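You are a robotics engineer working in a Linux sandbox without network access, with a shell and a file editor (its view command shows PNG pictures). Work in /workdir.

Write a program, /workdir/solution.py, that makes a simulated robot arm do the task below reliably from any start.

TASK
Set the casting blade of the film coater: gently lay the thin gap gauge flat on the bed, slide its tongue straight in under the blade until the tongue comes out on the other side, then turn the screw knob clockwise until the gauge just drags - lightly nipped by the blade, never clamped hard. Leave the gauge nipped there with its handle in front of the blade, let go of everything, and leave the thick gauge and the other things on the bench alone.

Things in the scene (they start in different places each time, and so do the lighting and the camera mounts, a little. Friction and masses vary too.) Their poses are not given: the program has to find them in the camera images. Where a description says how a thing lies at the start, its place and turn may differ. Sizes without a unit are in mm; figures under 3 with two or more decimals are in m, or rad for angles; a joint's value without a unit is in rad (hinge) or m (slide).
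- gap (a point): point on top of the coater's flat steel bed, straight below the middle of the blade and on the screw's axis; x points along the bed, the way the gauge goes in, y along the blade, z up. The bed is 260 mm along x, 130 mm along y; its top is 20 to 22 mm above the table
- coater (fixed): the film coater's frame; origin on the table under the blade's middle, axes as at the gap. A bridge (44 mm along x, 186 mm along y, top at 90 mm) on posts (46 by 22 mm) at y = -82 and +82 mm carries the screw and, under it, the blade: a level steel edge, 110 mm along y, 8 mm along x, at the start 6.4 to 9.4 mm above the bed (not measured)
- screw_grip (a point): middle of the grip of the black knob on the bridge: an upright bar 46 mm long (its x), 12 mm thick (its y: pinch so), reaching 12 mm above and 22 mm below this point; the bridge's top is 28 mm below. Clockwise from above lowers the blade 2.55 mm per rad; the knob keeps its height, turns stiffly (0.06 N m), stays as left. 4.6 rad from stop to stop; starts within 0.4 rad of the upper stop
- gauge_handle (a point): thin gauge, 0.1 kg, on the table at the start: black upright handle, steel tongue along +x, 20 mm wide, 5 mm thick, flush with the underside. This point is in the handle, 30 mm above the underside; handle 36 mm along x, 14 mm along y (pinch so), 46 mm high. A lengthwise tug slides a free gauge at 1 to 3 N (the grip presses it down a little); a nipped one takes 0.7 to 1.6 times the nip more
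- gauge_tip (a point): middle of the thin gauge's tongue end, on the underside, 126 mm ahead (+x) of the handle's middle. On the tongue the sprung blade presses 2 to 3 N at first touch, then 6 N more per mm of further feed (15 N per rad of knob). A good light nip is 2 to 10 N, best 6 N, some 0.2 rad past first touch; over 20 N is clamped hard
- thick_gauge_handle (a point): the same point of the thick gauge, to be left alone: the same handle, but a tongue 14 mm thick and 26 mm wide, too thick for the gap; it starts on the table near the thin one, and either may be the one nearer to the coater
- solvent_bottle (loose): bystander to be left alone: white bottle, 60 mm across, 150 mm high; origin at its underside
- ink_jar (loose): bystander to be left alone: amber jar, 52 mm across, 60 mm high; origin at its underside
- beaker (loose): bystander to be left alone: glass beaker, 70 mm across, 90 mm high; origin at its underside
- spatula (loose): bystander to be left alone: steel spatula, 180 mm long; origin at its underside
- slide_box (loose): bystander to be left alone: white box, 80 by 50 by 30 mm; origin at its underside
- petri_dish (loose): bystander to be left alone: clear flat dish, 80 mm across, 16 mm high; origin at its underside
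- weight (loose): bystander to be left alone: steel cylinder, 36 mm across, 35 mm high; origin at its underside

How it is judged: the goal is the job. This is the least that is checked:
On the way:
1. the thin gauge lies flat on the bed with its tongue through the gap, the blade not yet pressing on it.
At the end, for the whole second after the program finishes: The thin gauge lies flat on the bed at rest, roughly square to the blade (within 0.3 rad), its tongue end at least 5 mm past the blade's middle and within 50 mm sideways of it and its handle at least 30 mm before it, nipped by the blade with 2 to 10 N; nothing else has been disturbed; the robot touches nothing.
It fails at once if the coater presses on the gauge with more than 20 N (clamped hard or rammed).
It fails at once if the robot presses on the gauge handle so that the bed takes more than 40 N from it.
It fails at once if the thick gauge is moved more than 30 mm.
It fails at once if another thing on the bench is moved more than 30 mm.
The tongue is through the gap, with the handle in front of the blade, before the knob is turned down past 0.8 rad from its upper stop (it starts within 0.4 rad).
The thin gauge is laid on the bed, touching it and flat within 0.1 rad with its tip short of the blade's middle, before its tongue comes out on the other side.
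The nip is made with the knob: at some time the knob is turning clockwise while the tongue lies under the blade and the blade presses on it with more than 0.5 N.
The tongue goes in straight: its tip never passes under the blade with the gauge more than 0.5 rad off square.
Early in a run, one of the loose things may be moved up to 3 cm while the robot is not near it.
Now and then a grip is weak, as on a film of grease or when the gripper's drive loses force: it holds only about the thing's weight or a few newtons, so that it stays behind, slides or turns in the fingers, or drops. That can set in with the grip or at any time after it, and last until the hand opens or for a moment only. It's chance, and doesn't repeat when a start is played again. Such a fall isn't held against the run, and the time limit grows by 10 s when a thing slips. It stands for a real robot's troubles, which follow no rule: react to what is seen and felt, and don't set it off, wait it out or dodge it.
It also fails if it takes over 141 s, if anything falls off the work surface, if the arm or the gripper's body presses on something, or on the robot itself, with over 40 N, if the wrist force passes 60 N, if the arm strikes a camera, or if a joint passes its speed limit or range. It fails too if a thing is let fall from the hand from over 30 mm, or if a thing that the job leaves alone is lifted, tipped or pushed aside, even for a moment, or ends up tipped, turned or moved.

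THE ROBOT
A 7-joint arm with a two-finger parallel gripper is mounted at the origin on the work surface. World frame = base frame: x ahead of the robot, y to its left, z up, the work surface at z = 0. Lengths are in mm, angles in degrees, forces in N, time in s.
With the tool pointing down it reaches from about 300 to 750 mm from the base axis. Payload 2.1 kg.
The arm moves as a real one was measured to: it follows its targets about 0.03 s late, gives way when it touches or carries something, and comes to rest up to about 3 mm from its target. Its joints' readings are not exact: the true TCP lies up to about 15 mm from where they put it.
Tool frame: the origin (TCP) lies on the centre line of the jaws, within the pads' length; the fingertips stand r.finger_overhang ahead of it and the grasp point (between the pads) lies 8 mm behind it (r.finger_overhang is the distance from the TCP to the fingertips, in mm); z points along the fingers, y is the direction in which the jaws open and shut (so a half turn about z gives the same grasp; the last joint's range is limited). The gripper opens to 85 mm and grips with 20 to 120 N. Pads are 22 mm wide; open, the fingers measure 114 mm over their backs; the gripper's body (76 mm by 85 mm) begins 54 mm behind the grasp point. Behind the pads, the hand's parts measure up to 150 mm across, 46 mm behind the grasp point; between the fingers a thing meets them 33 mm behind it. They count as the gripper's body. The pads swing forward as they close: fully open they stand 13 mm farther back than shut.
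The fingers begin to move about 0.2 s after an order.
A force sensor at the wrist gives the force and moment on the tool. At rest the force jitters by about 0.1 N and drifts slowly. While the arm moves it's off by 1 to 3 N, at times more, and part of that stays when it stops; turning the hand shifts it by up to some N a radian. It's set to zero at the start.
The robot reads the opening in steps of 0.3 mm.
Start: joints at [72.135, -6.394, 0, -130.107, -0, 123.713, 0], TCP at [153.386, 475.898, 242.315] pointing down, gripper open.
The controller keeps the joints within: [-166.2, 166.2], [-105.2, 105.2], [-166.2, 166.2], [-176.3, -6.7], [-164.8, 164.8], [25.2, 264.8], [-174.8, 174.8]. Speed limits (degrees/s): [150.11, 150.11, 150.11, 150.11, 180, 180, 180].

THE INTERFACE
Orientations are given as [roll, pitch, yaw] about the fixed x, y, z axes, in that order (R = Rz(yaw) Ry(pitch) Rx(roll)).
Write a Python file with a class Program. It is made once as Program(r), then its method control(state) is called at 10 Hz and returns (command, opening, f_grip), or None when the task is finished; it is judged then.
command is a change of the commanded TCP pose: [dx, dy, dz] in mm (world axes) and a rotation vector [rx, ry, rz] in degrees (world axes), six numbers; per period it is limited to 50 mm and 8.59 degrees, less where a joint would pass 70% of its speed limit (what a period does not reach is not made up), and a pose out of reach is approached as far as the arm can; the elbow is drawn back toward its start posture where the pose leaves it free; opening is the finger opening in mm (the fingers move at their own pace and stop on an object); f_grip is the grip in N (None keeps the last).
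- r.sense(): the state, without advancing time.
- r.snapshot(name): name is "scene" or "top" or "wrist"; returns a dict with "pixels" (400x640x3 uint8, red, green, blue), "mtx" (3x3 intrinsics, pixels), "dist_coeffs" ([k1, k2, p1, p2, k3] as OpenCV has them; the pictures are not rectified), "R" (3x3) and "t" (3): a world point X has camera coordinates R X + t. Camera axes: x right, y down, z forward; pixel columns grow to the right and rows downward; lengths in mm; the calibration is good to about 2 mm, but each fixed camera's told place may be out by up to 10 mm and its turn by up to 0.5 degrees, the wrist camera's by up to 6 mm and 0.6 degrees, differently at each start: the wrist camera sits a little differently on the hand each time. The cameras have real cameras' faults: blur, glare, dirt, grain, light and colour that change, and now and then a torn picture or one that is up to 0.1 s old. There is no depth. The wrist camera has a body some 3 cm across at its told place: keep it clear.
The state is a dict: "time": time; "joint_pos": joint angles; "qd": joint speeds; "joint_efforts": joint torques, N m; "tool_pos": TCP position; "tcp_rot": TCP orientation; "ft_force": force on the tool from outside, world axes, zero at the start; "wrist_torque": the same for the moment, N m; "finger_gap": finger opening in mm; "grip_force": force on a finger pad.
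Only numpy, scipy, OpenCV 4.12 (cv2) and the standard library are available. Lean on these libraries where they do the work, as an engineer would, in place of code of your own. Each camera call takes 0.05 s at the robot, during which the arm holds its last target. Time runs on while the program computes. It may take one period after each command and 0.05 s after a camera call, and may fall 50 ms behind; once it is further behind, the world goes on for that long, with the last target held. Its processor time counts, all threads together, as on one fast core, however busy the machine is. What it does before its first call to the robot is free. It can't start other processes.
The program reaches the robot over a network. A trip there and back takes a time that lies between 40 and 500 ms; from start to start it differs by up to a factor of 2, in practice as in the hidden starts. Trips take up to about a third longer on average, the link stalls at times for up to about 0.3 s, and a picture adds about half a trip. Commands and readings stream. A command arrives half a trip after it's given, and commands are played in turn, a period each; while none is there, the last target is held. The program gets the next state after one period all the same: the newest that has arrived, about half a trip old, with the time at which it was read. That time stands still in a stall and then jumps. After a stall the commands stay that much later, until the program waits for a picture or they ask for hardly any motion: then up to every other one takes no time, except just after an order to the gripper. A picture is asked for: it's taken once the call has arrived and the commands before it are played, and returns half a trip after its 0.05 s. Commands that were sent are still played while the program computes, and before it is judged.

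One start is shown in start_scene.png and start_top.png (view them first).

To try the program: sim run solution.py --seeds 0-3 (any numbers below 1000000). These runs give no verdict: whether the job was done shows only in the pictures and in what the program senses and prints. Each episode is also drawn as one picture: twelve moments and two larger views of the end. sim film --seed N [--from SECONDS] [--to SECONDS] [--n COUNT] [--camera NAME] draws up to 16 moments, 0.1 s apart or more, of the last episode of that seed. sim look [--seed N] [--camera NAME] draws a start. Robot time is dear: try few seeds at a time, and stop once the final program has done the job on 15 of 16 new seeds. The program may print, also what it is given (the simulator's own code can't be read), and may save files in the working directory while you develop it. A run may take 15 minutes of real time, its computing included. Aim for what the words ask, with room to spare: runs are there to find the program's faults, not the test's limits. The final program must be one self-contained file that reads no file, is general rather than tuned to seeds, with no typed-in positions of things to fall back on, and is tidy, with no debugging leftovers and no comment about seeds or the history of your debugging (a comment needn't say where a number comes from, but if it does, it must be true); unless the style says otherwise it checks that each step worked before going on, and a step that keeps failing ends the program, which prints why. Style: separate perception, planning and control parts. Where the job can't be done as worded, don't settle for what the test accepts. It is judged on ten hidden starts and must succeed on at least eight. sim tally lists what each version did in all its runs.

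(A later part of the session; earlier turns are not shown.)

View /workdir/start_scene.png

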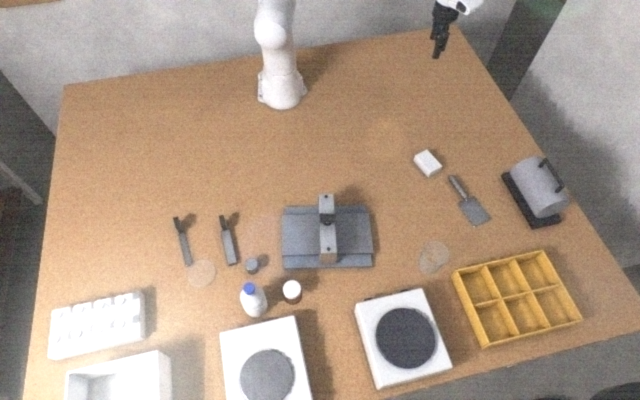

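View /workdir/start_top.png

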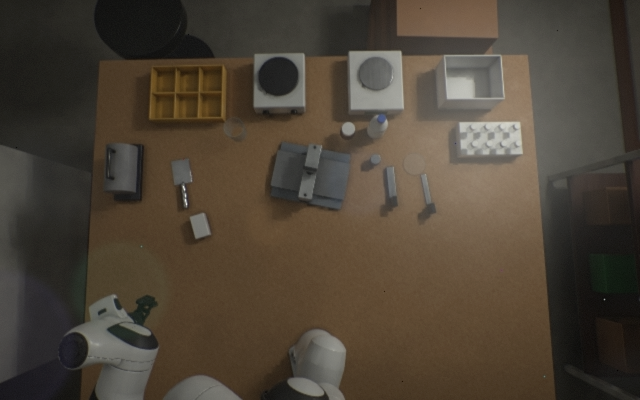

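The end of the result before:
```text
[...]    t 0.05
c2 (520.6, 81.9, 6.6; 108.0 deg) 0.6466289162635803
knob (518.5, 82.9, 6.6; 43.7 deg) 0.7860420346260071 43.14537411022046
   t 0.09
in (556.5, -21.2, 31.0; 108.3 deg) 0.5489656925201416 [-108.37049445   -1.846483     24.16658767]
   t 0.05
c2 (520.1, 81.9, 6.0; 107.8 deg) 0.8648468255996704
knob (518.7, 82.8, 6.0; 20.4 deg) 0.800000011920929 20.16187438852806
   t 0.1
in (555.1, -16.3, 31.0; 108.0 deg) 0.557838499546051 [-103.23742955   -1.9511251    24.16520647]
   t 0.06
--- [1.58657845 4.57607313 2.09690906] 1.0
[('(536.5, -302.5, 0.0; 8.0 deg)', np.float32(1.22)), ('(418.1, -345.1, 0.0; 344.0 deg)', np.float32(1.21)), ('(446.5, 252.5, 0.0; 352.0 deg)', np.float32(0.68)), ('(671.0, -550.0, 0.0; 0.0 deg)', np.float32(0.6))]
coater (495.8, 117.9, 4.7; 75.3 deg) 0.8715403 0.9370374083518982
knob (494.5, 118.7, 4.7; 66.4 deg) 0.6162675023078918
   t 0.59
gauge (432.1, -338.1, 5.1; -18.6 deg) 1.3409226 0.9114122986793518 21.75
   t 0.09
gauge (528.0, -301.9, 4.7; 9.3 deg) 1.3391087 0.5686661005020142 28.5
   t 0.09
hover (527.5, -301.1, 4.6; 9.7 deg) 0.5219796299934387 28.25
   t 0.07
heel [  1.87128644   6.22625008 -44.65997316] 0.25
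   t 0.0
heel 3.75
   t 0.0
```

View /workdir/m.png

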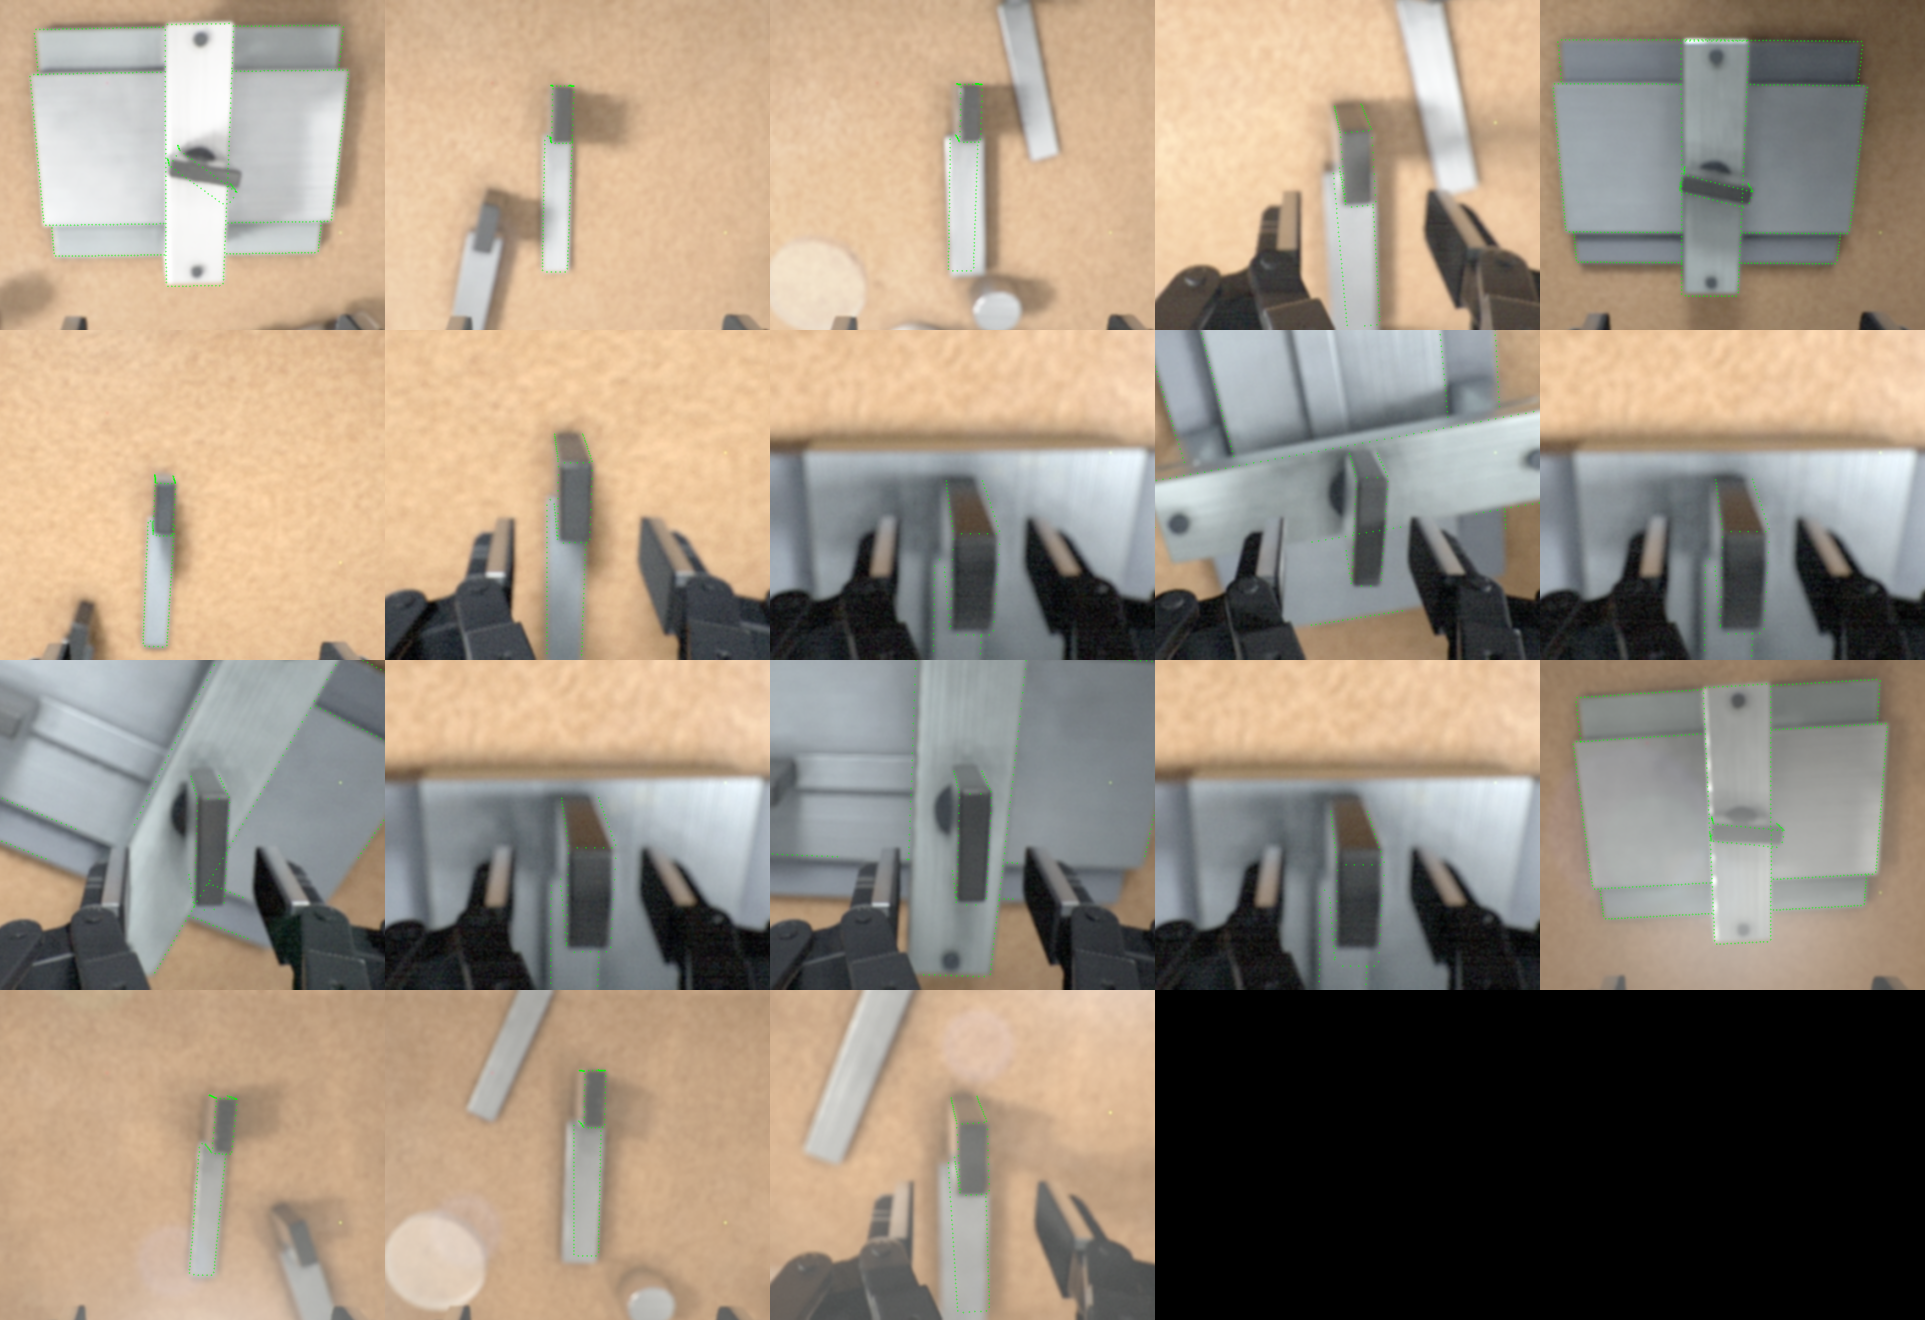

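```bash
cd /workdir; python3 - <<'E'
s=open('perc.py').read()
head='''"""Sets the film coater's blade with the thin gap gauge.

The gauge is laid on the bed and slid under the blade. Then the knob is turned in steps too small
to overshoot a light nip, and after each step the gauge is tugged to feel how much it drags.

Parts: geometry, perception (pictures to poses), planning (paths and knob angles),
control (arm and fingers), and the task that strings them together.
"""
'''
s=head+s
s=s.replace('''KNOB_THICKNESS = 12.0
HANDLE_THICKNESS = 14.0
''','''KNOB_THICKNESS = 12.0
HANDLE_THICKNESS = 14.0
''')
s=s.replace('''KNOB_LOOK = Look(KNOB_TOP - 8, 60, {darkness: [
    (-23, 23, -6, 6, 1), (-20, 20, 9, 15, -0.5), (-20, 20, -15, -9, -0.5)]})
''','''HANDLE_LOOK = Look(42, 100, {darkness: [
    (-17, 17, -6, 6, 1), (-17, 17, 14, 22, -0.5), (-17, 17, -22, -14, -0.5)]})
''')
a=s.index("def box_edges");
s=s[:a]+'''def box_edges(boxes):
    """The rim of each box's top; of tall boxes also the upright edges and the lower rear one."""
    edges = []
    for x0, x1, y0, y1, z0, z1 in boxes:
        corners = [(x0, y0), (x1, y0), (x1, y1), (x0, y1)]
        edges += [[(*a, z1), (*b, z1)] for a, b in zip(corners, corners[1:] + corners[:1])]
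        if z1 - z0 > 30:
            edges += [[(*a, z0 + 8), (*a, z1)] for a in corners] + [[(x0, y0, z0), (x0, y1, z0)]]
    return edges


def edge_strengths(view, points, offsets):
    """Colour contrast across pieces of edge (n, 5, 3), at these pixel offsets (in half pixels' steps)
    along their normals. Also returns the pieces' middles and normals in the picture."""
    pixels = view.project(points)
    along = pixels[:, -1] - pixels[:, 0]
    normal = along[:, ::-1] * [1, -1] / (np.linalg.norm(along, axis=1, keepdims=True) + 1e-9)
    reach = np.r_[offsets[0] - 1, offsets[0] - 0.5, offsets, offsets[-1] + 0.5, offsets[-1] + 1]
    probes = pixels[:, :, None] + reach[:, None] * normal[:, None, None]
    profile = view.colours(probes.reshape(len(pixels), -1, 2)).reshape(len(pixels), 5, -1, 3).mean(1)
    rise = (profile[:, 4:] - profile[:, :-4]) / (profile.mean(1, keepdims=True) + 25)
    return np.linalg.norm(rise, axis=-1) + 2 * np.abs(rise[..., 0] - rise[..., 2]), pixels[:, 2], normal


def visible_pieces(view, pieces, pose, boxes):
    points = pose.to_world(pieces)
    return pieces[(view.sees(points) & ~view.hidden(points, pose, boxes)).all(1)]


def scan_edges(view, boxes, guess, dxs, dys, turns):
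    """The pose on a grid around the guess whose edges have the most contrast."""
    all_pieces = edge_pieces(box_edges(boxes), 7)
    shifts = np.array([(dx, dy, 0) for dx in dxs for dy in dys]) @ guess.axes.T
    best = (-1.0, guess)
    for turn in turns:
        pose = guess.moved(turn=turn)
        pieces = visible_pieces(view, all_pieces, pose, boxes)
        if len(pieces):
            points = (pose.to_world(pieces) + shifts[:, None, None]).reshape(-1, 5, 3)
            strength = edge_strengths(view, points, np.zeros(1))[0][:, 0] * view.in_frame(points[:, 2])
            scores = np.tanh(strength / 0.25).reshape(len(shifts), -1).mean(1)
            if scores.max() > best[0]:
                best = (scores.max(), Pose(*(pose.origin + shifts[scores.argmax()]), pose.yaw))
    return best[1]


def fit_edges(view, pieces, guess, spread, windows, boxes=()):
    """Moves a model's edges onto the picture's, seeking them within ever smaller windows (pixels).
    `spread` is how far x, y, z and yaw of the guess may be out.
    Returns the pose and the share of the visible edges that were found."""
    def posed(change):
        return Pose(*(guess.origin + change[:3]), guess.yaw + change[3])

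    def misses(change):
        return ((view.project(posed(change).to_world(used[:, 2])) - found) * normal).sum(1)

    def residuals(change):
        miss, scale = misses(change), window / 2.5
        robust = np.sign(miss) * scale * np.sqrt(np.log1p((miss / scale) ** 2))
        return np.r_[weight * robust, 2 * change / spread]

    fitted = np.zeros(4)
    for window in windows:
        used = visible_pieces(view, pieces, posed(fitted), boxes)
        if len(used) < 6:
            return guess, 0.0
        offsets = np.arange(-window - 2, window + 2.1, 0.5)
        strength, middle, normal = edge_strengths(view, posed(fitted).to_world(used), offsets)
        peaks = strength * (strength == maximum_filter(strength, (1, 3)))
        peaks[:, [0, -1]] = 0
        pick = (peaks * np.exp(-0.5 * (offsets / window) ** 2)).argmax(1)
        weight = np.clip((peaks[np.arange(len(pick)), pick] - 0.03) / 0.09, 0, 1)
        found = middle + offsets[pick, None] * normal
        fitted = least_squares(residuals, fitted, method="lm", max_nfev=30).x
    return posed(fitted), float(np.mean(weight * (np.abs(misses(fitted)) < 2)))


def fit_boxes(view, boxes, guess, spread, windows, piece=6):
    return fit_edges(view, edge_pieces(box_edges(boxes), piece), guess, spread, windows, boxes)


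def span(half, step):
    return np.arange(-half, half + step / 2, step)


def wrist_camera_shift(view):
    """The correction to the wrist camera's told place that puts the open pads where they are seen."""
    tip, half = pad_tip(view.opening), view.opening / 2
    edges = [edge for y in (-half, half)
             for edge in ([(-9, y, tip), (9, y, tip)], [(11, y, tip + 2), (11, y, tip + 24)])]
    hand, unmasked = view.hand, copy.copy(view)
    unmasked.hand = None
    seen, quality = fit_edges(unmasked, edge_pieces(edges, 4), hand, (16, 16, 16, 0.01), (24, 12, 6, 3))
    shift = view.rot @ (seen.origin - hand.origin)
    return shift if quality > 0.7 and np.linalg.norm(shift) < 11 else None


def spot_coater(view):
    """The coater in a fixed camera's picture, roughly and up to a half turn, or None."""
    pose, score = search(view, COATER_LOOK, WORKSPACE_CENTRE, WORKSPACE_HALF_SIZE, 8, np.arange(0, 180, 6))[0]
    return pose if score > 0.55 else None


def spot_gauges(view):
    """Things within reach that look like a gauge in a fixed camera's picture, the likeliest first."""
    matches = search(view, GAUGE_LOOK, WORKSPACE_CENTRE, WORKSPACE_HALF_SIZE, 5, np.arange(0, 360, 8), 8)
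    return [pose for pose, score in matches if score > 0.7 and 280 < math.hypot(pose.x, pose.y) < 750][:3]


def measure_coater(view, rough):
    matches = search(view, COATER_LOOK, rough.origin, (220, 220), 4, rough.yaw + span(12, 2))
    if not matches:
        return None
    pose, quality = fit_boxes(view, COATER, matches[0][0], (20, 20, 20, 10), (10, 6, 3, 2), piece=15)
    return pose if quality > 0.5 else None


def measure_knob(view, coater, yaw, turns):
    """The knob's frame (origin on the table), its yaw sought at these turns from `yaw`."""
    coater, quality = fit_boxes(view, COATER, coater, (10, 10, 2, 3), (14, 8, 4, 2), piece=15)
    if quality < 0.3:
        return None
    guess = scan_edges(view, KNOB, replace(coater, yaw=yaw), span(3, 1.5), span(3, 1.5), turns)
    pose, quality = fit_boxes(view, KNOB, guess, (2, 2, 0.1, 10), (3, 2))
    return pose if quality > 0.4 else None


def knob_yaw_between_fingers(view, knob):
    """The knob's yaw as seen by the open hand that has just turned it."""
    guess = scan_edges(view, KNOB, knob, span(4, 2), span(3, 1.5), span(44, 4))
    pose, quality = fit_boxes(view, KNOB, guess, (3, 3, 0.1, 10), (4, 2))
    return pose.yaw if quality > 0.3 else None


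def tongue_width(view, gauge):
    """Width of the steel strip at half contrast, measured so that shadows on the table don't count."""
    across = span(24, 0.25)
    grid = gauge.to_world(np.stack(np.broadcast_arrays(np.arange(35, 116, 2)[:, None], across, 5), -1))
    rows = view.sees(grid).all(1)
    if rows.sum() < 8:
        return math.inf
    red, _, blue = view.colours(view.project(grid[rows])).mean(0).T
    beside = np.abs(across) > 17
    steel = blue * np.median(red[beside] / (blue[beside] + 1)) - red
    level = np.median(steel[np.abs(across) < 6])
    return 0.25 * np.count_nonzero((steel > level / 2) & ~beside)


def pick_out_thin_gauge(view, rough):
    """The thin gauge if it lies on the table near `rough`, told from the thick one by its width."""
    centre = rough.moved(GAUGE_LOOK.middle).origin
    for match, score in search(view, GAUGE_LOOK, centre, (130, 130), 2.5, rough.yaw + span(15, 3), 2):
        pose, quality = fit_boxes(view, THIN_GAUGE, match, (10, 10, 2, 10), (6, 4, 2), piece=10)
        if score > 0.9 and quality > 0.5 and 16 < tongue_width(view, pose) < 24.5:
            return pose
    return None


def spot_handle_on_bed(view, coater):
    """A gauge on the front half of the bed, roughly, or None."""
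    matches = search(view, HANDLE_LOOK, coater.moved(-125, 0, BED_TOP).origin, (70, 70), 2,
                     coater.yaw + span(48, 6))
    return matches[0][0] if matches and matches[0][1] > 0.3 else None


def measure_gauge(view, guess, along, across, turn):
    """The thin gauge from close by, sought this far from the guess, or None."""
    guess = scan_edges(view, THIN_GAUGE, guess, span(along, 1), span(across, 1.5), span(turn, 4))
    pose, quality = fit_boxes(view, THIN_GAUGE, guess, (4, 4, 0.2, 4), (4, 2))
    return pose if quality > 0.35 else None


def heel_shift(view, gauge):
    """How far the handle's lower rear edge is seen from where it should be, along the gauge."""
    along = np.arange(-34, -6, 0.25)
    grid = gauge.to_world(np.stack(np.broadcast_arrays(along, span(4, 1)[:, None], 0), -1))
    level = view.colours(view.project(grid)).mean((0, 2))
    return along[4 + np.argmax(level[:-8] - level[8:])] - HANDLE[0]


def clutter_before_bed(view, coater):
    """Sideways places along the bed's front end, and how taken up the room for the handle is at each."""
    xs, ys = np.arange(-300, -134, 2.0), span(150, 2.0)
    grid = coater.to_world(np.stack(np.broadcast_arrays(xs, ys[:, None], 40), -1))
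    taken = greyness(view.colours(view.project(grid)), 2, 300) > 0.6
    return ys, taken[:, xs > -188].mean(1)
'''
a=s.index("def pad_boxes");b=s.index("    return [(-15, 15, half - 2")
s=s[:a]+'''def pad_tip(opening):
    """Height of the fingertips above the TCP: the pads swing forward as they close."""
    return -11.0 + 13.0 * (opening / FULL_OPENING) ** 2.5


def finger_boxes(opening):
    """Generous bounds on what the fingers hide from the wrist camera, in the upright frame at the TCP."""
    tip, half = pad_tip(opening), opening / 2
'''+s[b:]
s=s.replace("import math\n","import copy\nimport math\n").replace("from scipy.spatial.transform import Rotation\n","")
s=s.replace("from scipy.ndimage import maximum_filter","from scipy.ndimage import maximum_filter, uniform_filter1d")
s=s.replace("FULL_OPENING = 85.0\n","FULL_OPENING = 85.0\nWORKSPACE_CENTRE = (500.0, 0.0, 0.0)\nWORKSPACE_HALF_SIZE = (300.0, 600.0)\n")
s=s.replace("def local_median(image, step, span)","def local_median(image, step, extent)").replace("about `span` mm","about `extent` mm").replace("25 * step / span","25 * step / extent").replace("step, span)","step, extent)").replace("    span: float         #","    extent: float       #").replace("look.span","look.extent")
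s+='''

# ----------------------------------------------------------------------------
# Planning
# ----------------------------------------------------------------------------

GRIP_HEIGHT = 25.0          # TCP above the gauge's underside
KNOB_GRIP_HEIGHT = 114.0    # TCP above the table
CLEAR_HEIGHT = 160.0        # TCP above the table: the fingertips pass over the knob
CARRY_HEIGHT = 62.0         # gauge's underside above the table
HANDLE_OPENING = 36.0
KNOB_OPENING = 42.0
# Where the tongue's tip is, from the blade's middle:
TIP_LANDING = -34.0         # clear of the bridge
TIP_LAID = -16.0            # short of the blade, the gauge's weight well on the bed
TIP_THROUGH = 34.0


def facing_away_from(coater, point):
    """The coater looks the same from both ends; its front is taken to be the end nearer the point."""
    return coater if coater.to_local(point)[0] < 0 else coater.moved(turn=180)


def coater_viewpoint(coater):
    """Hand pose from which the whole coater is seen, the bed lying across the picture."""
    bearing = math.degrees(math.atan2(coater.y, coater.x))
    return replace(coater, yaw=bearing + wrap(coater.yaw + 90 - bearing, 180)).moved(18, -18, 270)


def gauge_viewpoint(gauge):
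    return gauge.moved(60, -18, 205)


def choose_lane(places, taken):
    """The sideways place on the bed, near its middle, with the most room behind it for the handle."""
    return min(span(30, 10), key=lambda lane: taken[np.abs(places - lane) < 26].mean() + 0.0005 * abs(lane))


def carry_path(start, end):
    """Hand poses that take the tongue's tip straight from start to end, the handle swinging behind it."""
    tips = np.linspace(start.moved(TIP_AHEAD).origin, end.moved(TIP_AHEAD).origin, 9)
    yaws = start.yaw + np.linspace(0, wrap(end.yaw - start.yaw), 9)
    return [Pose(*tip, yaw).moved(-TIP_AHEAD) for tip, yaw in zip(tips, yaws)][1:]


def trajectory(start, waypoints, speed, turn_speed):
    """One pose per period through the waypoints, with rounded corners and soft ends."""
    knots = [[*start.origin, start.yaw]]
    for pose in waypoints:
        bearing = math.degrees(math.atan2(pose.y, pose.x))     # keeps the last joint within its range
        knots.append([*pose.origin, bearing + wrap(pose.yaw - bearing)])
    legs = np.diff(knots, axis=0)
    times = np.maximum(np.linalg.norm(legs[:, :3], axis=1) / speed, np.abs(legs[:, 3]) / turn_speed)
    times = np.r_[0, np.cumsum(times + 1e-6)]
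    ticks = np.linspace(0, times[-1], math.ceil(times[-1] / PERIOD) + 1)
    path = np.column_stack([np.interp(ticks, times, column) for column in np.transpose(knots)])
    width = 5 if speed > 250 else 3
    path = uniform_filter1d(np.pad(path, ((width // 2,) * 2, (0, 0)), "edge"), width, axis=0, mode="nearest")
    return [Pose(*row) for row in path[1:]]


class NipPlanner:
    """Weighs all the ways the blade may stand against the drags felt, and picks the next knob angle.
    Angles are clockwise from the knob's start, in rad."""

    NIP_PER_RAD = 15.0
    BEST, LIGHTEST, FIRMEST = 6.0, 3.2, 8.8
    FIRST_TOUCH = ((6.4 - 5) / 2.55, (9.4 - 5) / 2.55)

    def __init__(self, free_drag):
        self.free_drag = free_drag
        grid = np.meshgrid(np.arange(self.FIRST_TOUCH[0] - 0.03, 2.6, 0.01),
                           np.linspace(2, 3, 5), np.linspace(0.7, 1.6, 19))
        self.touch, self.preload, self.friction = (axis.ravel() for axis in grid)
        self.weight = np.where(self.touch < self.FIRST_TOUCH[1] + 0.05, 1.0, 0.01)
        self.angle = 0.0

    def nips(self, angle):
        return np.where(angle > self.touch, self.preload + self.NIP_PER_RAD * (angle - self.touch), 0.0)

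    def quantiles(self, values, shares):
        order = np.argsort(values)
        total = np.cumsum(self.weight[order])
        return values[order][np.searchsorted(total, np.multiply(shares, total[-1]))]

    def record(self, angle, drag):
        self.angle = angle
        expected = np.minimum(self.friction * self.nips(angle), TUG_LIMIT - self.free_drag)
        noise = 0.45 + 0.08 * expected
        miss = (min(drag, TUG_LIMIT) - self.free_drag - expected) / noise
        self.weight = self.weight * (1 + miss ** 2 / 8) ** -4.5 / noise
        self.weight /= self.weight.sum()

    def nip_range(self):
        """The lowest, middle and highest likely nip at the last angle felt."""
        return self.quantiles(self.nips(self.angle), (0.03, 0.5, 0.97))

    def next_angle(self):
        """The angle to try next, or None when the nip is good."""
        low, middle, high = self.nip_range()
        if low >= self.LIGHTEST and high <= self.FIRMEST:
            return None
        unloaded = self.touch - self.preload / self.NIP_PER_RAD
        earliest, median = self.quantiles(unloaded, (0.02, 0.5))
        angle = min(median + self.BEST / self.NIP_PER_RAD, earliest + 9.2 / self.NIP_PER_RAD)
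        return None if middle > 0 and abs(angle - self.angle) < 0.04 else angle


def sliding_drag(states, axis):
    """Half the difference between the forces while sliding back and while sliding forward."""
    times, index = np.unique([state["time"] for state in states], return_index=True)
    places, forces = (np.array([states[i][key] @ axis for i in index]) for key in ("tool_pos", "ft_force"))
    speeds = np.gradient(places, times)
    back, forward = forces[speeds < -0.6 * TUG_SPEED], forces[speeds > 0.6 * TUG_SPEED]
    if min(len(back), len(forward)) == 0:
        return np.ptp(forces) / 2
    return (np.median(back) - np.median(forward)) / 2


# ----------------------------------------------------------------------------
# Control: every motion is a generator that yields one command per period
# ----------------------------------------------------------------------------

PERIOD = 0.1
TUG_SPEED = 12.0
TUG_LIMIT = 15.0
DOWN = np.array([0.0, 0.0, -1.0])


class Failure(Exception):
    """A step that can't be made to work."""


class Arm:
    def __init__(self, robot):
        self.robot = robot
        self.state = robot.sense()
        self.target = self.pose
        self.opening, self.grip_force = FULL_OPENING, 40.0
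        self.camera_shift = np.zeros(3)
        self.trace = []

    def update(self, state):
        self.state = state
        self.trace.append(state)

    @property
    def pose(self):
        return Pose(*self.state["tool_pos"], self.state["tcp_rot"][2])

    @property
    def force(self):
        return np.asarray(self.state["ft_force"])

    def picture(self, camera="wrist"):
        shot = self.robot.snapshot(camera)
        self.update(self.robot.sense())
        if camera != "wrist":
            return View(shot)
        return View(shot, self.pose, self.state["finger_gap"], self.camera_shift)

    def step(self, pose):
        command = np.r_[pose.origin - self.target.origin, 0, 0, pose.yaw - self.target.yaw]
        self.target = pose
        yield command, self.opening, self.grip_force

    def hold(self, periods):
        for _ in range(periods):
            yield from self.step(self.target)

    def move(self, *waypoints, speed=200.0, turn_speed=85.0, force_limit=20.0):
        """Follows the waypoints. Returns False if it stopped because the hand met something."""
        rest = self.force
        for pose in trajectory(self.target, waypoints, speed, turn_speed):
            if np.linalg.norm(self.force - rest) > force_limit:
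                yield from self.settle()
                yield from self.relax()
                return False
            yield from self.step(pose)
        return True

    def travel(self, *waypoints, **options):
        """A move through free space."""
        if not (yield from self.move(*waypoints, **options)):
            raise Failure(f"the hand ran into something at {self.pose}")

    def settle(self):
        """Waits until the commands on their way have been played and the arm is still."""
        since = self.state["time"]
        yield from self.hold(3)
        while self.state["time"] < since + 0.4 or (
                np.abs(self.state["qd"]).max() > 1.0 and self.state["time"] < since + 2):
            yield from self.hold(1)

    def relax(self):
        """Takes the load off a hand at rest by making its place the target."""
        here = replace(self.pose, yaw=self.target.yaw)
        for pose in trajectory(self.target, [here], 100.0, 85.0):
            yield from self.step(pose)

    def creep(self, direction, distance, speed, lead, force_limit):
        """Moves the target straight on, never more than `lead` ahead of the hand, which bounds the force
        however late the readings are. Returns False if the opposing force passed the limit."""
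        start, rest, since = self.target.origin, self.force, self.state["time"]
        slack = (self.target.origin - self.pose.origin) @ direction
        gone = 0.0
        while gone < distance - 1e-6:
            ahead = (self.target.origin - self.pose.origin) @ direction - slack
            if (rest - self.force) @ direction > force_limit or self.state["time"] > since + 4 + 2 * distance / speed:
                return False
            gone = min(distance, gone + np.clip(lead - ahead, 0, speed * PERIOD))
            yield from self.step(Pose(*(start + gone * direction), self.target.yaw))
        return True

    def pull(self, direction, goal, rest):
        """Drags what is held until the hand has passed the point `goal` or the tug is at its limit."""
        while ((goal - self.pose.origin) @ direction > 0 and (rest - self.force) @ direction < TUG_LIMIT - 4
               and (self.target.origin - goal) @ direction < 25):
            before = self.state["time"]
            yield from self.step(Pose(*(self.target.origin + TUG_SPEED * PERIOD * direction), self.target.yaw))
            if self.state["time"] == before:
                yield from self.hold(1)

    def holds(self, thickness):
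        return abs(self.state["finger_gap"] - thickness + 0.3) < 1.6

    def grip(self, thickness, force=40.0):
        """Closes the fingers; True if they stopped on something of this thickness."""
        self.opening, self.grip_force = 0.0, force
        since = self.state["time"]
        while self.state["time"] < since + 2.5:
            before = self.state
            yield from self.hold(1)
            if self.state["time"] > before["time"] and self.state["finger_gap"] < thickness + 1.3 \\
                    and abs(self.state["finger_gap"] - before["finger_gap"]) < 0.5:
                break
        return self.holds(thickness)

    def release(self, opening):
        self.opening = opening
        since = self.state["time"]
        while self.state["finger_gap"] < opening - 12:
            if self.state["time"] > since + 4:
                raise Failure("the fingers do not open")
            yield from self.hold(1)
        yield from self.hold(1)


# ----------------------------------------------------------------------------
# The task
# ----------------------------------------------------------------------------

TIME_LIMIT = 141.0
TRIES = 4


class Program:
    def __init__(self, r):
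        self.arm = Arm(r)
        self.coater = self.knob = self.gauge = None
        self.lane = 0.0
        self.steps = self.run()

    def control(self, state):
        self.arm.update(state)
        return next(self.steps, None)

    def report(self, text):
        print(f"{self.arm.state['time']:6.1f} s  {text}")

    def time_left(self):
        return TIME_LIMIT - self.arm.state["time"]

    def run(self):
        try:
            candidates = yield from self.survey()
            yield from self.bring_gauge_to_bed(candidates)
            yield from self.slide_under_blade()
            yield from self.set_nip()
        except Failure as failure:
            self.report(f"giving up: {failure}")
            return
        yield from self.arm.travel(replace(self.arm.target, z=self.coater.z + CLEAR_HEIGHT))
        yield from self.arm.settle()

    def look(self, measure, camera="wrist", tries=3):
        """The first result of `measure` in a few fresh pictures, or None."""
        for _ in range(tries):
            yield from self.arm.hold(1)
            result = measure(self.arm.picture(camera))
            if result is not None:
                return result
        return None

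    def on_bed(self, tip):
        """The gauge lying in its lane with its tip this far past the blade's middle."""
        return self.coater.moved(tip - TIP_AHEAD, self.lane, BED_TOP)

    def tip_depth(self):
        return self.coater.to_local(self.gauge.moved(TIP_AHEAD).origin)[0]

    # Finding things

    def survey(self):
        """Measures the coater and returns the places where a gauge may lie."""
        shift = yield from self.look(wrist_camera_shift)
        if shift is not None:
            self.arm.camera_shift = shift
        for camera in ("top", "scene", "top"):
            view = self.arm.picture(camera)
            rough, candidates = spot_coater(view), spot_gauges(view)
            if rough is None or not candidates:
                continue
            rough = facing_away_from(rough, candidates[0].origin)
            yield from self.arm.travel(coater_viewpoint(rough), speed=350)
            for _ in range(3):
                yield from self.arm.hold(2)
                view = self.arm.picture()
                self.coater = measure_coater(view, rough)
                if self.coater is not None:
                    self.lane = choose_lane(*clutter_before_bed(view, self.coater))
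                    self.report(f"coater at {self.coater}, lane {self.lane:.0f}")
                    return candidates
        raise Failure("the coater and the gauges were not found")

    def approach_gauge(self, rough):
        """Hovers over the handle and measures the gauge from there; False if it isn't there."""
        arm = self.arm
        arm.opening = HANDLE_OPENING
        yield from arm.travel(rough.moved(dz=GRIP_HEIGHT + 50), speed=250)
        yield from arm.hold(1)
        self.gauge = yield from self.look(lambda view: measure_gauge(view, rough, 9, 6, 4), tries=2)
        return self.gauge is not None

    def find_gauge_on_table(self, candidates):
        for camera in (None, "scene", "top"):
            for rough in spot_gauges(self.arm.picture(camera)) if camera else candidates:
                rough = replace(rough, z=self.coater.z)
                viewpoint = gauge_viewpoint(rough)
                self.arm.opening = FULL_OPENING
                rise = replace(self.arm.target, z=max(self.arm.target.z, viewpoint.z))
                yield from self.arm.travel(rise, viewpoint, speed=300)
                yield from self.arm.hold(1)
                thin = yield from self.look(lambda view: pick_out_thin_gauge(view, rough), tries=1)
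                if thin is not None and (yield from self.approach_gauge(thin)):
                    self.report(f"thin gauge at {self.gauge}")
                    return
        raise Failure("the thin gauge was not found standing on the table")

    def find_gauge_on_bed(self):
        """Looks over the coater for a gauge that was lost; True if it stands on the bed."""
        arm = self.arm
        viewpoint = coater_viewpoint(self.coater)
        arm.opening = FULL_OPENING
        yield from arm.travel(replace(arm.target, z=viewpoint.z), viewpoint)
        yield from arm.hold(1)
        rough = yield from self.look(lambda view: spot_handle_on_bed(view, self.coater), tries=1)
        if rough is None:
            return False
        yield from arm.travel(replace(rough, z=self.coater.z + 200))
        return (yield from self.approach_gauge(rough))

    # Handling the gauge

    def grip_gauge(self):
        arm = self.arm
        for _ in range(TRIES):
            yield from arm.travel(self.gauge.moved(dz=GRIP_HEIGHT), speed=150)
            if (yield from arm.grip(HANDLE_THICKNESS)):
                return
            self.report("missed the handle")
            yield from arm.release(HANDLE_OPENING)
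            yield from arm.travel(arm.target.moved(dz=50))
            if not (yield from self.approach_gauge(self.gauge)):
                break
        raise Failure("the gauge's handle could not be gripped")

    def let_go_of_gauge(self, expected):
        """Opens the fingers and measures the gauge. Returns how far it is from where it was expected,
        lengthwise, or None if it is not between the fingers."""
        yield from self.arm.release(HANDLE_OPENING)
        seen = yield from self.look(lambda view: measure_gauge(view, expected, 45, 3, 0), tries=2)
        if seen is None:
            return None
        slip = expected.to_local(seen.origin)[0]
        self.gauge = expected.moved(slip)
        return slip

    def lift_gauge(self):
        """Lifts the gauge a little; if it turns or slides in the fingers, sets it back and returns False."""
        arm = self.arm
        yield from self.grip_gauge()
        gripped, in_hand = arm.target, arm.pose.to_local(self.gauge.origin)
        yield from arm.travel(gripped.moved(dz=28), speed=100)
        yield from arm.hold(1)
        view = arm.picture()
        shift = heel_shift(view, view.hand.moved(in_hand[0], 0, in_hand[2]))
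        if arm.holds(HANDLE_THICKNESS) and abs(shift) < 3:
            return True
        self.report(f"the gauge slipped on being lifted (heel off by {shift:.1f} mm)")
        yield from self.lower_gauge(gripped.z)
        yield from arm.release(HANDLE_OPENING)
        return False

    def lower_gauge(self, height):
        """Lowers the hand, gripping lightly so that a tilted gauge rights itself, until the gauge
        rests on what is expected to meet it with the TCP at `height`. False if nothing was felt there."""
        arm = self.arm
        arm.grip_force = 20.0
        if (yield from arm.creep(DOWN, arm.target.z - height - 6, 40.0, 10.0, 9.0)):
            yield from arm.hold(2)
            if (yield from arm.creep(DOWN, 13.0, 6.0, 3.0, 2.5)):
                return False
        touched = arm.pose.z
        yield from arm.step(replace(arm.target, z=touched))
        yield from arm.settle()
        return touched < height + 15

    def lay_gauge(self):
        """Carries the lifted gauge to the bed, lays it short of the blade and lets it settle flat."""
        arm = self.arm
        table = self.gauge.z + GRIP_HEIGHT
        landing = self.on_bed(TIP_LANDING).moved(dz=GRIP_HEIGHT)
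        start = replace(arm.target, z=table + CARRY_HEIGHT)
        end = replace(landing.moved(-4), z=self.coater.z + GRIP_HEIGHT + CARRY_HEIGHT)
        path = [start, *carry_path(start, end), landing.moved(dz=25)]
        if not (yield from arm.move(*path, speed=220, turn_speed=70, force_limit=9.0)):
            self.report("the gauge met something on the way")
            yield from arm.move(arm.target.moved(-40), speed=60)
            yield from self.lower_gauge(table)
            yield from arm.release(HANDLE_OPENING)
            return False
        yield from arm.settle()
        if not (arm.holds(HANDLE_THICKNESS) and (yield from self.lower_gauge(landing.z))):
            self.report("the gauge did not reach the bed in the hand")
            yield from arm.release(HANDLE_OPENING)
            return False
        yield from arm.creep(self.coater.axes[:, 0], TIP_LAID - TIP_LANDING, 25.0, 8.0, 7.0)
        yield from arm.settle()
        depth = self.coater.to_local(arm.pose.origin)[0] + TIP_AHEAD
        return (yield from self.let_go_of_gauge(self.on_bed(depth))) is not None

    def bring_gauge_to_bed(self, candidates):
        for _ in range(TRIES):
            yield from self.find_gauge_on_table(candidates)
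            candidates = [self.gauge]
            if not (yield from self.lift_gauge()):
                continue
            if (yield from self.lay_gauge()) or (yield from self.find_gauge_on_bed()):
                self.report(f"gauge laid, tip at {self.tip_depth():.1f} mm")
                return
            candidates = []
        raise Failure("the gauge could not be laid on the bed")

    def slide_under_blade(self):
        arm = self.arm
        for _ in range(TRIES):
            yield from self.grip_gauge()
            depth = self.tip_depth()
            square = self.on_bed(depth).moved(dz=GRIP_HEIGHT)
            yield from arm.move(square, speed=40, turn_speed=20, force_limit=8.0)
            axis = self.coater.axes[:, 0]
            if not (yield from arm.creep(axis, TIP_THROUGH - depth, 25.0, 8.0, 6.0)):
                self.report("the tongue is blocked")
                yield from arm.move(self.on_bed(TIP_LAID).moved(dz=GRIP_HEIGHT), speed=40)
            yield from arm.settle()
            depth = self.coater.to_local(arm.pose.origin)[0] + TIP_AHEAD
            if (yield from self.let_go_of_gauge(self.on_bed(depth))) is None \\
                    and not (yield from self.find_gauge_on_bed()):
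                raise Failure("the gauge was lost while sliding it in")
            self.report(f"tip at {self.tip_depth():.1f} mm")
            if self.tip_depth() > TIP_THROUGH - 10:
                return
        raise Failure("the tongue does not go under the blade")

    def feel_drag(self):
        """Tugs the gauge both ways and returns its drag. The tug ends off its start,
        so that a gauge that stayed behind in a weak grip shows in the picture."""
        arm = self.arm
        for _ in range(TRIES):
            yield from self.grip_gauge()
            way = self.coater.axes[:, 0] * (1 if self.tip_depth() < TIP_THROUGH else -1)
            start, rest, first = arm.pose.origin, arm.force, len(arm.trace) - 1
            yield from arm.pull(-way, start - 2 * way, rest)
            yield from arm.pull(way, start + 2 * way, rest)
            yield from arm.settle()
            drag = sliding_drag(arm.trace[first:], way)
            expected = self.gauge.moved((arm.pose.origin - start) @ self.gauge.axes[:, 0])
            yield from arm.relax()
            slip = yield from self.let_go_of_gauge(expected)
            if slip is None:
                raise Failure("the gauge is not seen between the fingers")
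            self.report(f"drag {drag:.1f} N, slip {slip:.1f} mm, tip at {self.tip_depth():.1f} mm")
            if abs(slip) < 2.5:
                return drag
        raise Failure("the gauge keeps slipping in the fingers")

    # Setting the blade

    def hover_over_knob(self, measure):
        arm = self.arm
        knob = self.knob or self.coater
        rise = replace(arm.target, z=self.coater.z + CLEAR_HEIGHT)
        arm.opening = KNOB_OPENING
        yield from arm.travel(rise, knob.moved(dz=CLEAR_HEIGHT + 5))
        if measure:
            yield from arm.hold(1)
            self.knob = yield from self.look(lambda view: measure_knob(view, self.coater, knob.yaw, span(88, 4)))
            if self.knob is None:
                raise Failure("the knob was not found")
            yield from arm.travel(self.knob.moved(dz=CLEAR_HEIGHT - 10))

    def turn_knob(self, yaw):
        """From above the knob, turns it to this yaw and checks that it followed the hand."""
        arm = self.arm
        for _ in range(TRIES):
            yield from arm.travel(self.knob.moved(dz=KNOB_GRIP_HEIGHT), speed=100)
            firm = yield from arm.grip(KNOB_THICKNESS)
            if firm:
                yield from arm.move(replace(arm.target, yaw=yaw), turn_speed=40)
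                yield from arm.settle()
                firm = arm.holds(KNOB_THICKNESS)
            self.knob = replace(self.knob, yaw=arm.pose.yaw)
            yield from arm.release(KNOB_OPENING)
            seen = yield from self.look(lambda view: knob_yaw_between_fingers(view, self.knob), tries=1)
            if firm and abs(wrap(self.knob.yaw - yaw)) < 3 and (seen is None or abs(seen - self.knob.yaw) < 8):
                return
            self.report("the knob did not follow the hand")
            yield from self.hover_over_knob(measure=True)
        raise Failure("the knob could not be turned")

    def set_nip(self):
        planner = NipPlanner((yield from self.feel_drag()))
        start_yaw = None
        while (angle := planner.next_angle()) is not None:
            if self.time_left() < 13 or angle > 2.6:
                raise Failure("no light nip was reached in the time and the travel there is")
            yield from self.hover_over_knob(measure=start_yaw is None)
            if start_yaw is None:
                start_yaw = self.knob.yaw
            yield from self.turn_knob(start_yaw - math.degrees(angle))
            angle += math.radians(wrap(start_yaw - math.degrees(angle) - self.knob.yaw))
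            self.report(f"knob turned to {angle:.2f} rad")
            if self.time_left() < 16:
                self.report("no time is left to feel this last setting")
                return
            above = replace(self.gauge, z=self.coater.z + CLEAR_HEIGHT)
            yield from self.arm.travel(self.knob.moved(dz=CLEAR_HEIGHT + 5), above,
                                       self.gauge.moved(dz=GRIP_HEIGHT + 30))
            planner.record(angle, (yield from self.feel_drag()))
            self.report("nip likely {:.1f} to {:.1f} N".format(*planner.nip_range()[::2]))
'''
open('solution.py','w').write(s)
E
cat > log.py <<'E'


import pickle as _pk, traceback as _tb
_P=Program
class Program(_P):
    def __init__(s,r):
        s.D=[];s.L=[];super().__init__(r);pic=s.arm.picture
        def picture(camera='wrist'):
            v=pic(camera);d=dict(v.__dict__);d['rgb']=v.rgb.round().astype('u1');d['hand']=v.hand and (v.hand.x,v.hand.y,v.hand.z,v.hand.yaw)
            s.D.append((s.arm.state['time'],s.tag(True),d));return v
        s.arm.picture=picture
    def tag(s,inner=False):
        if inner: return [f.name for f in _tb.extract_stack() if f.name not in('look','picture','tag')][-1]
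        g=s.steps;n=[]
        while g is not None: n.append(g.gi_code.co_name);g=g.gi_yieldfrom
        return [x for x in n if x not in('step','hold')][-1]
    def control(s,st):
        try: o=super().control(st)
        except Exception: print(_tb.format_exc());o=None
        s.L.append((s.tag(),st,s.arm.target.origin,s.arm.target.yaw))
        if o is None:
            k=int(abs([d for d in s.D if d[2]['hand'] is None][0][2]['trans'][0])*100)
            T=lambda p:p and (p.x,p.y,p.z,p.yaw)
            _pk.dump((s.D,s.L,T(s.coater),T(s.knob)),open(f'/workdir/d/r{k}.pkl','wb'));print('log',k)
        return o
E
cat > go.sh <<'E'
cat solution.py log.py > dev.py; sim run dev.py --seeds $1
E
sh go.sh 0-2
```

```text
seed 0: ran (73.8 s, 0.48 s of it while the program computed)
  peaks (forces smoothed over 0.04 s; joint_speed as a share of its limit): {'wrist_N': 10.2, 'joint_speed': 0.53}
  printed:
       4.2 s  coater at (623.9, 82.8, 7.6; 72.8 deg), lane 0
       8.1 s  thin gauge at (432.7, -288.3, 7.2; 32.0 deg)
      10.7 s  the gauge slipped on being lifted (heel off by -3.0 mm)
      17.9 s  thin gauge at (431.7, -289.1, 7.1; 32.0 deg)
      29.0 s  gauge laid, tip at -15.9 mm
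      35.7 s  tip at 33.0 mm
      40.9 s  drag 1.0 N, slip 0.3 mm, tip at 41.0 mm
      48.5 s  knob turned to 0.98 rad
      56.4 s  drag 3.9 N, slip 0.2 mm, tip at 33.4 mm
      56.4 s  nip likely 2.2 to 5.9 N
      62.1 s  knob turned to 1.16 rad
      70.8 s  drag 6.0 N, slip -0.2 mm, tip at 40.5 mm
      70.8 s  nip likely 4.8 to 7.9 N
    log 1852
seed 1: ran (59.78 s, 0.49 s of it while the program computed)
  peaks (forces smoothed over 0.04 s; joint_speed as a share of its limit): {'wrist_N': 6.93, 'joint_speed': 0.33}
  printed:
       3.9 s  coater at (522.5, 82.1, 5.9; 107.6 deg), lane 0
       7.9 s  thin gauge at (423.6, -312.2, 6.0; 349.8 deg)
      10.4 s  the gauge slipped on being lifted (heel off by 3.2 mm)
      18.1 s  thin gauge at (424.8, -311.8, 6.2; 350.0 deg)
      31.0 s  gauge laid, tip at -16.1 mm
      37.5 s  tip at 30.9 mm
      42.7 s  drag 0.8 N, slip 5.8 mm, tip at 43.9 mm
      47.8 s  drag 0.5 N, slip -5.1 mm, tip at 31.7 mm
      53.2 s  drag 0.9 N, slip 5.8 mm, tip at 45.0 mm
      58.3 s  drag 0.4 N, slip -5.2 mm, tip at 32.8 mm
      58.3 s  giving up: the gauge keeps slipping in the fingers
    log 746
seed 2: ran (106.42 s, 0.47 s of it while the program computed)
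  peaks (forces smoothed over 0.04 s; joint_speed as a share of its limit): {'wrist_N': 11.08, 'joint_speed': 0.56}
  printed:
       3.9 s  coater at (496.1, 118.2, 4.2; 75.2 deg), lane 0
       9.9 s  thin gauge at (431.5, -336.4, 4.5; 342.2 deg)
      12.6 s  the gauge slipped on being lifted (heel off by 3.5 mm)
      21.1 s  thin gauge at (431.3, -334.7, 4.6; 342.1 deg)
      34.3 s  gauge laid, tip at -15.6 mm
      41.3 s  tip at 33.9 mm
      47.0 s  drag 1.1 N, slip -2.7 mm, tip at 39.3 mm
      52.6 s  drag 0.6 N, slip 3.4 mm, tip at 34.5 mm
      58.4 s  drag 0.6 N, slip -0.1 mm, tip at 26.0 mm
      66.2 s  knob turned to 0.98 rad
      73.6 s  drag 0.6 N, slip 0.8 mm, tip at 33.9 mm
      73.6 s  nip likely 0.0 to 0.0 N
      79.8 s  knob turned to 1.44 rad
      88.2 s  drag 3.5 N, slip 0.0 mm, tip at 42.3 mm
      88.2 s  nip likely 2.2 to 5.9 N
      94.4 s  knob turned to 1.62 rad
     103.3 s  drag 5.6 N, slip 0.1 mm, tip at 34.0 mm
     103.3 s  nip likely 4.9 to 7.9 N
    log 3080
seed 0 drawn, picture: /workdir/pics/film_7_0.png
seed 1 drawn, picture: /workdir/pics/film_7_1.png
seed 2 drawn, picture: /workdir/pics/film_7_2.png
3 run
```

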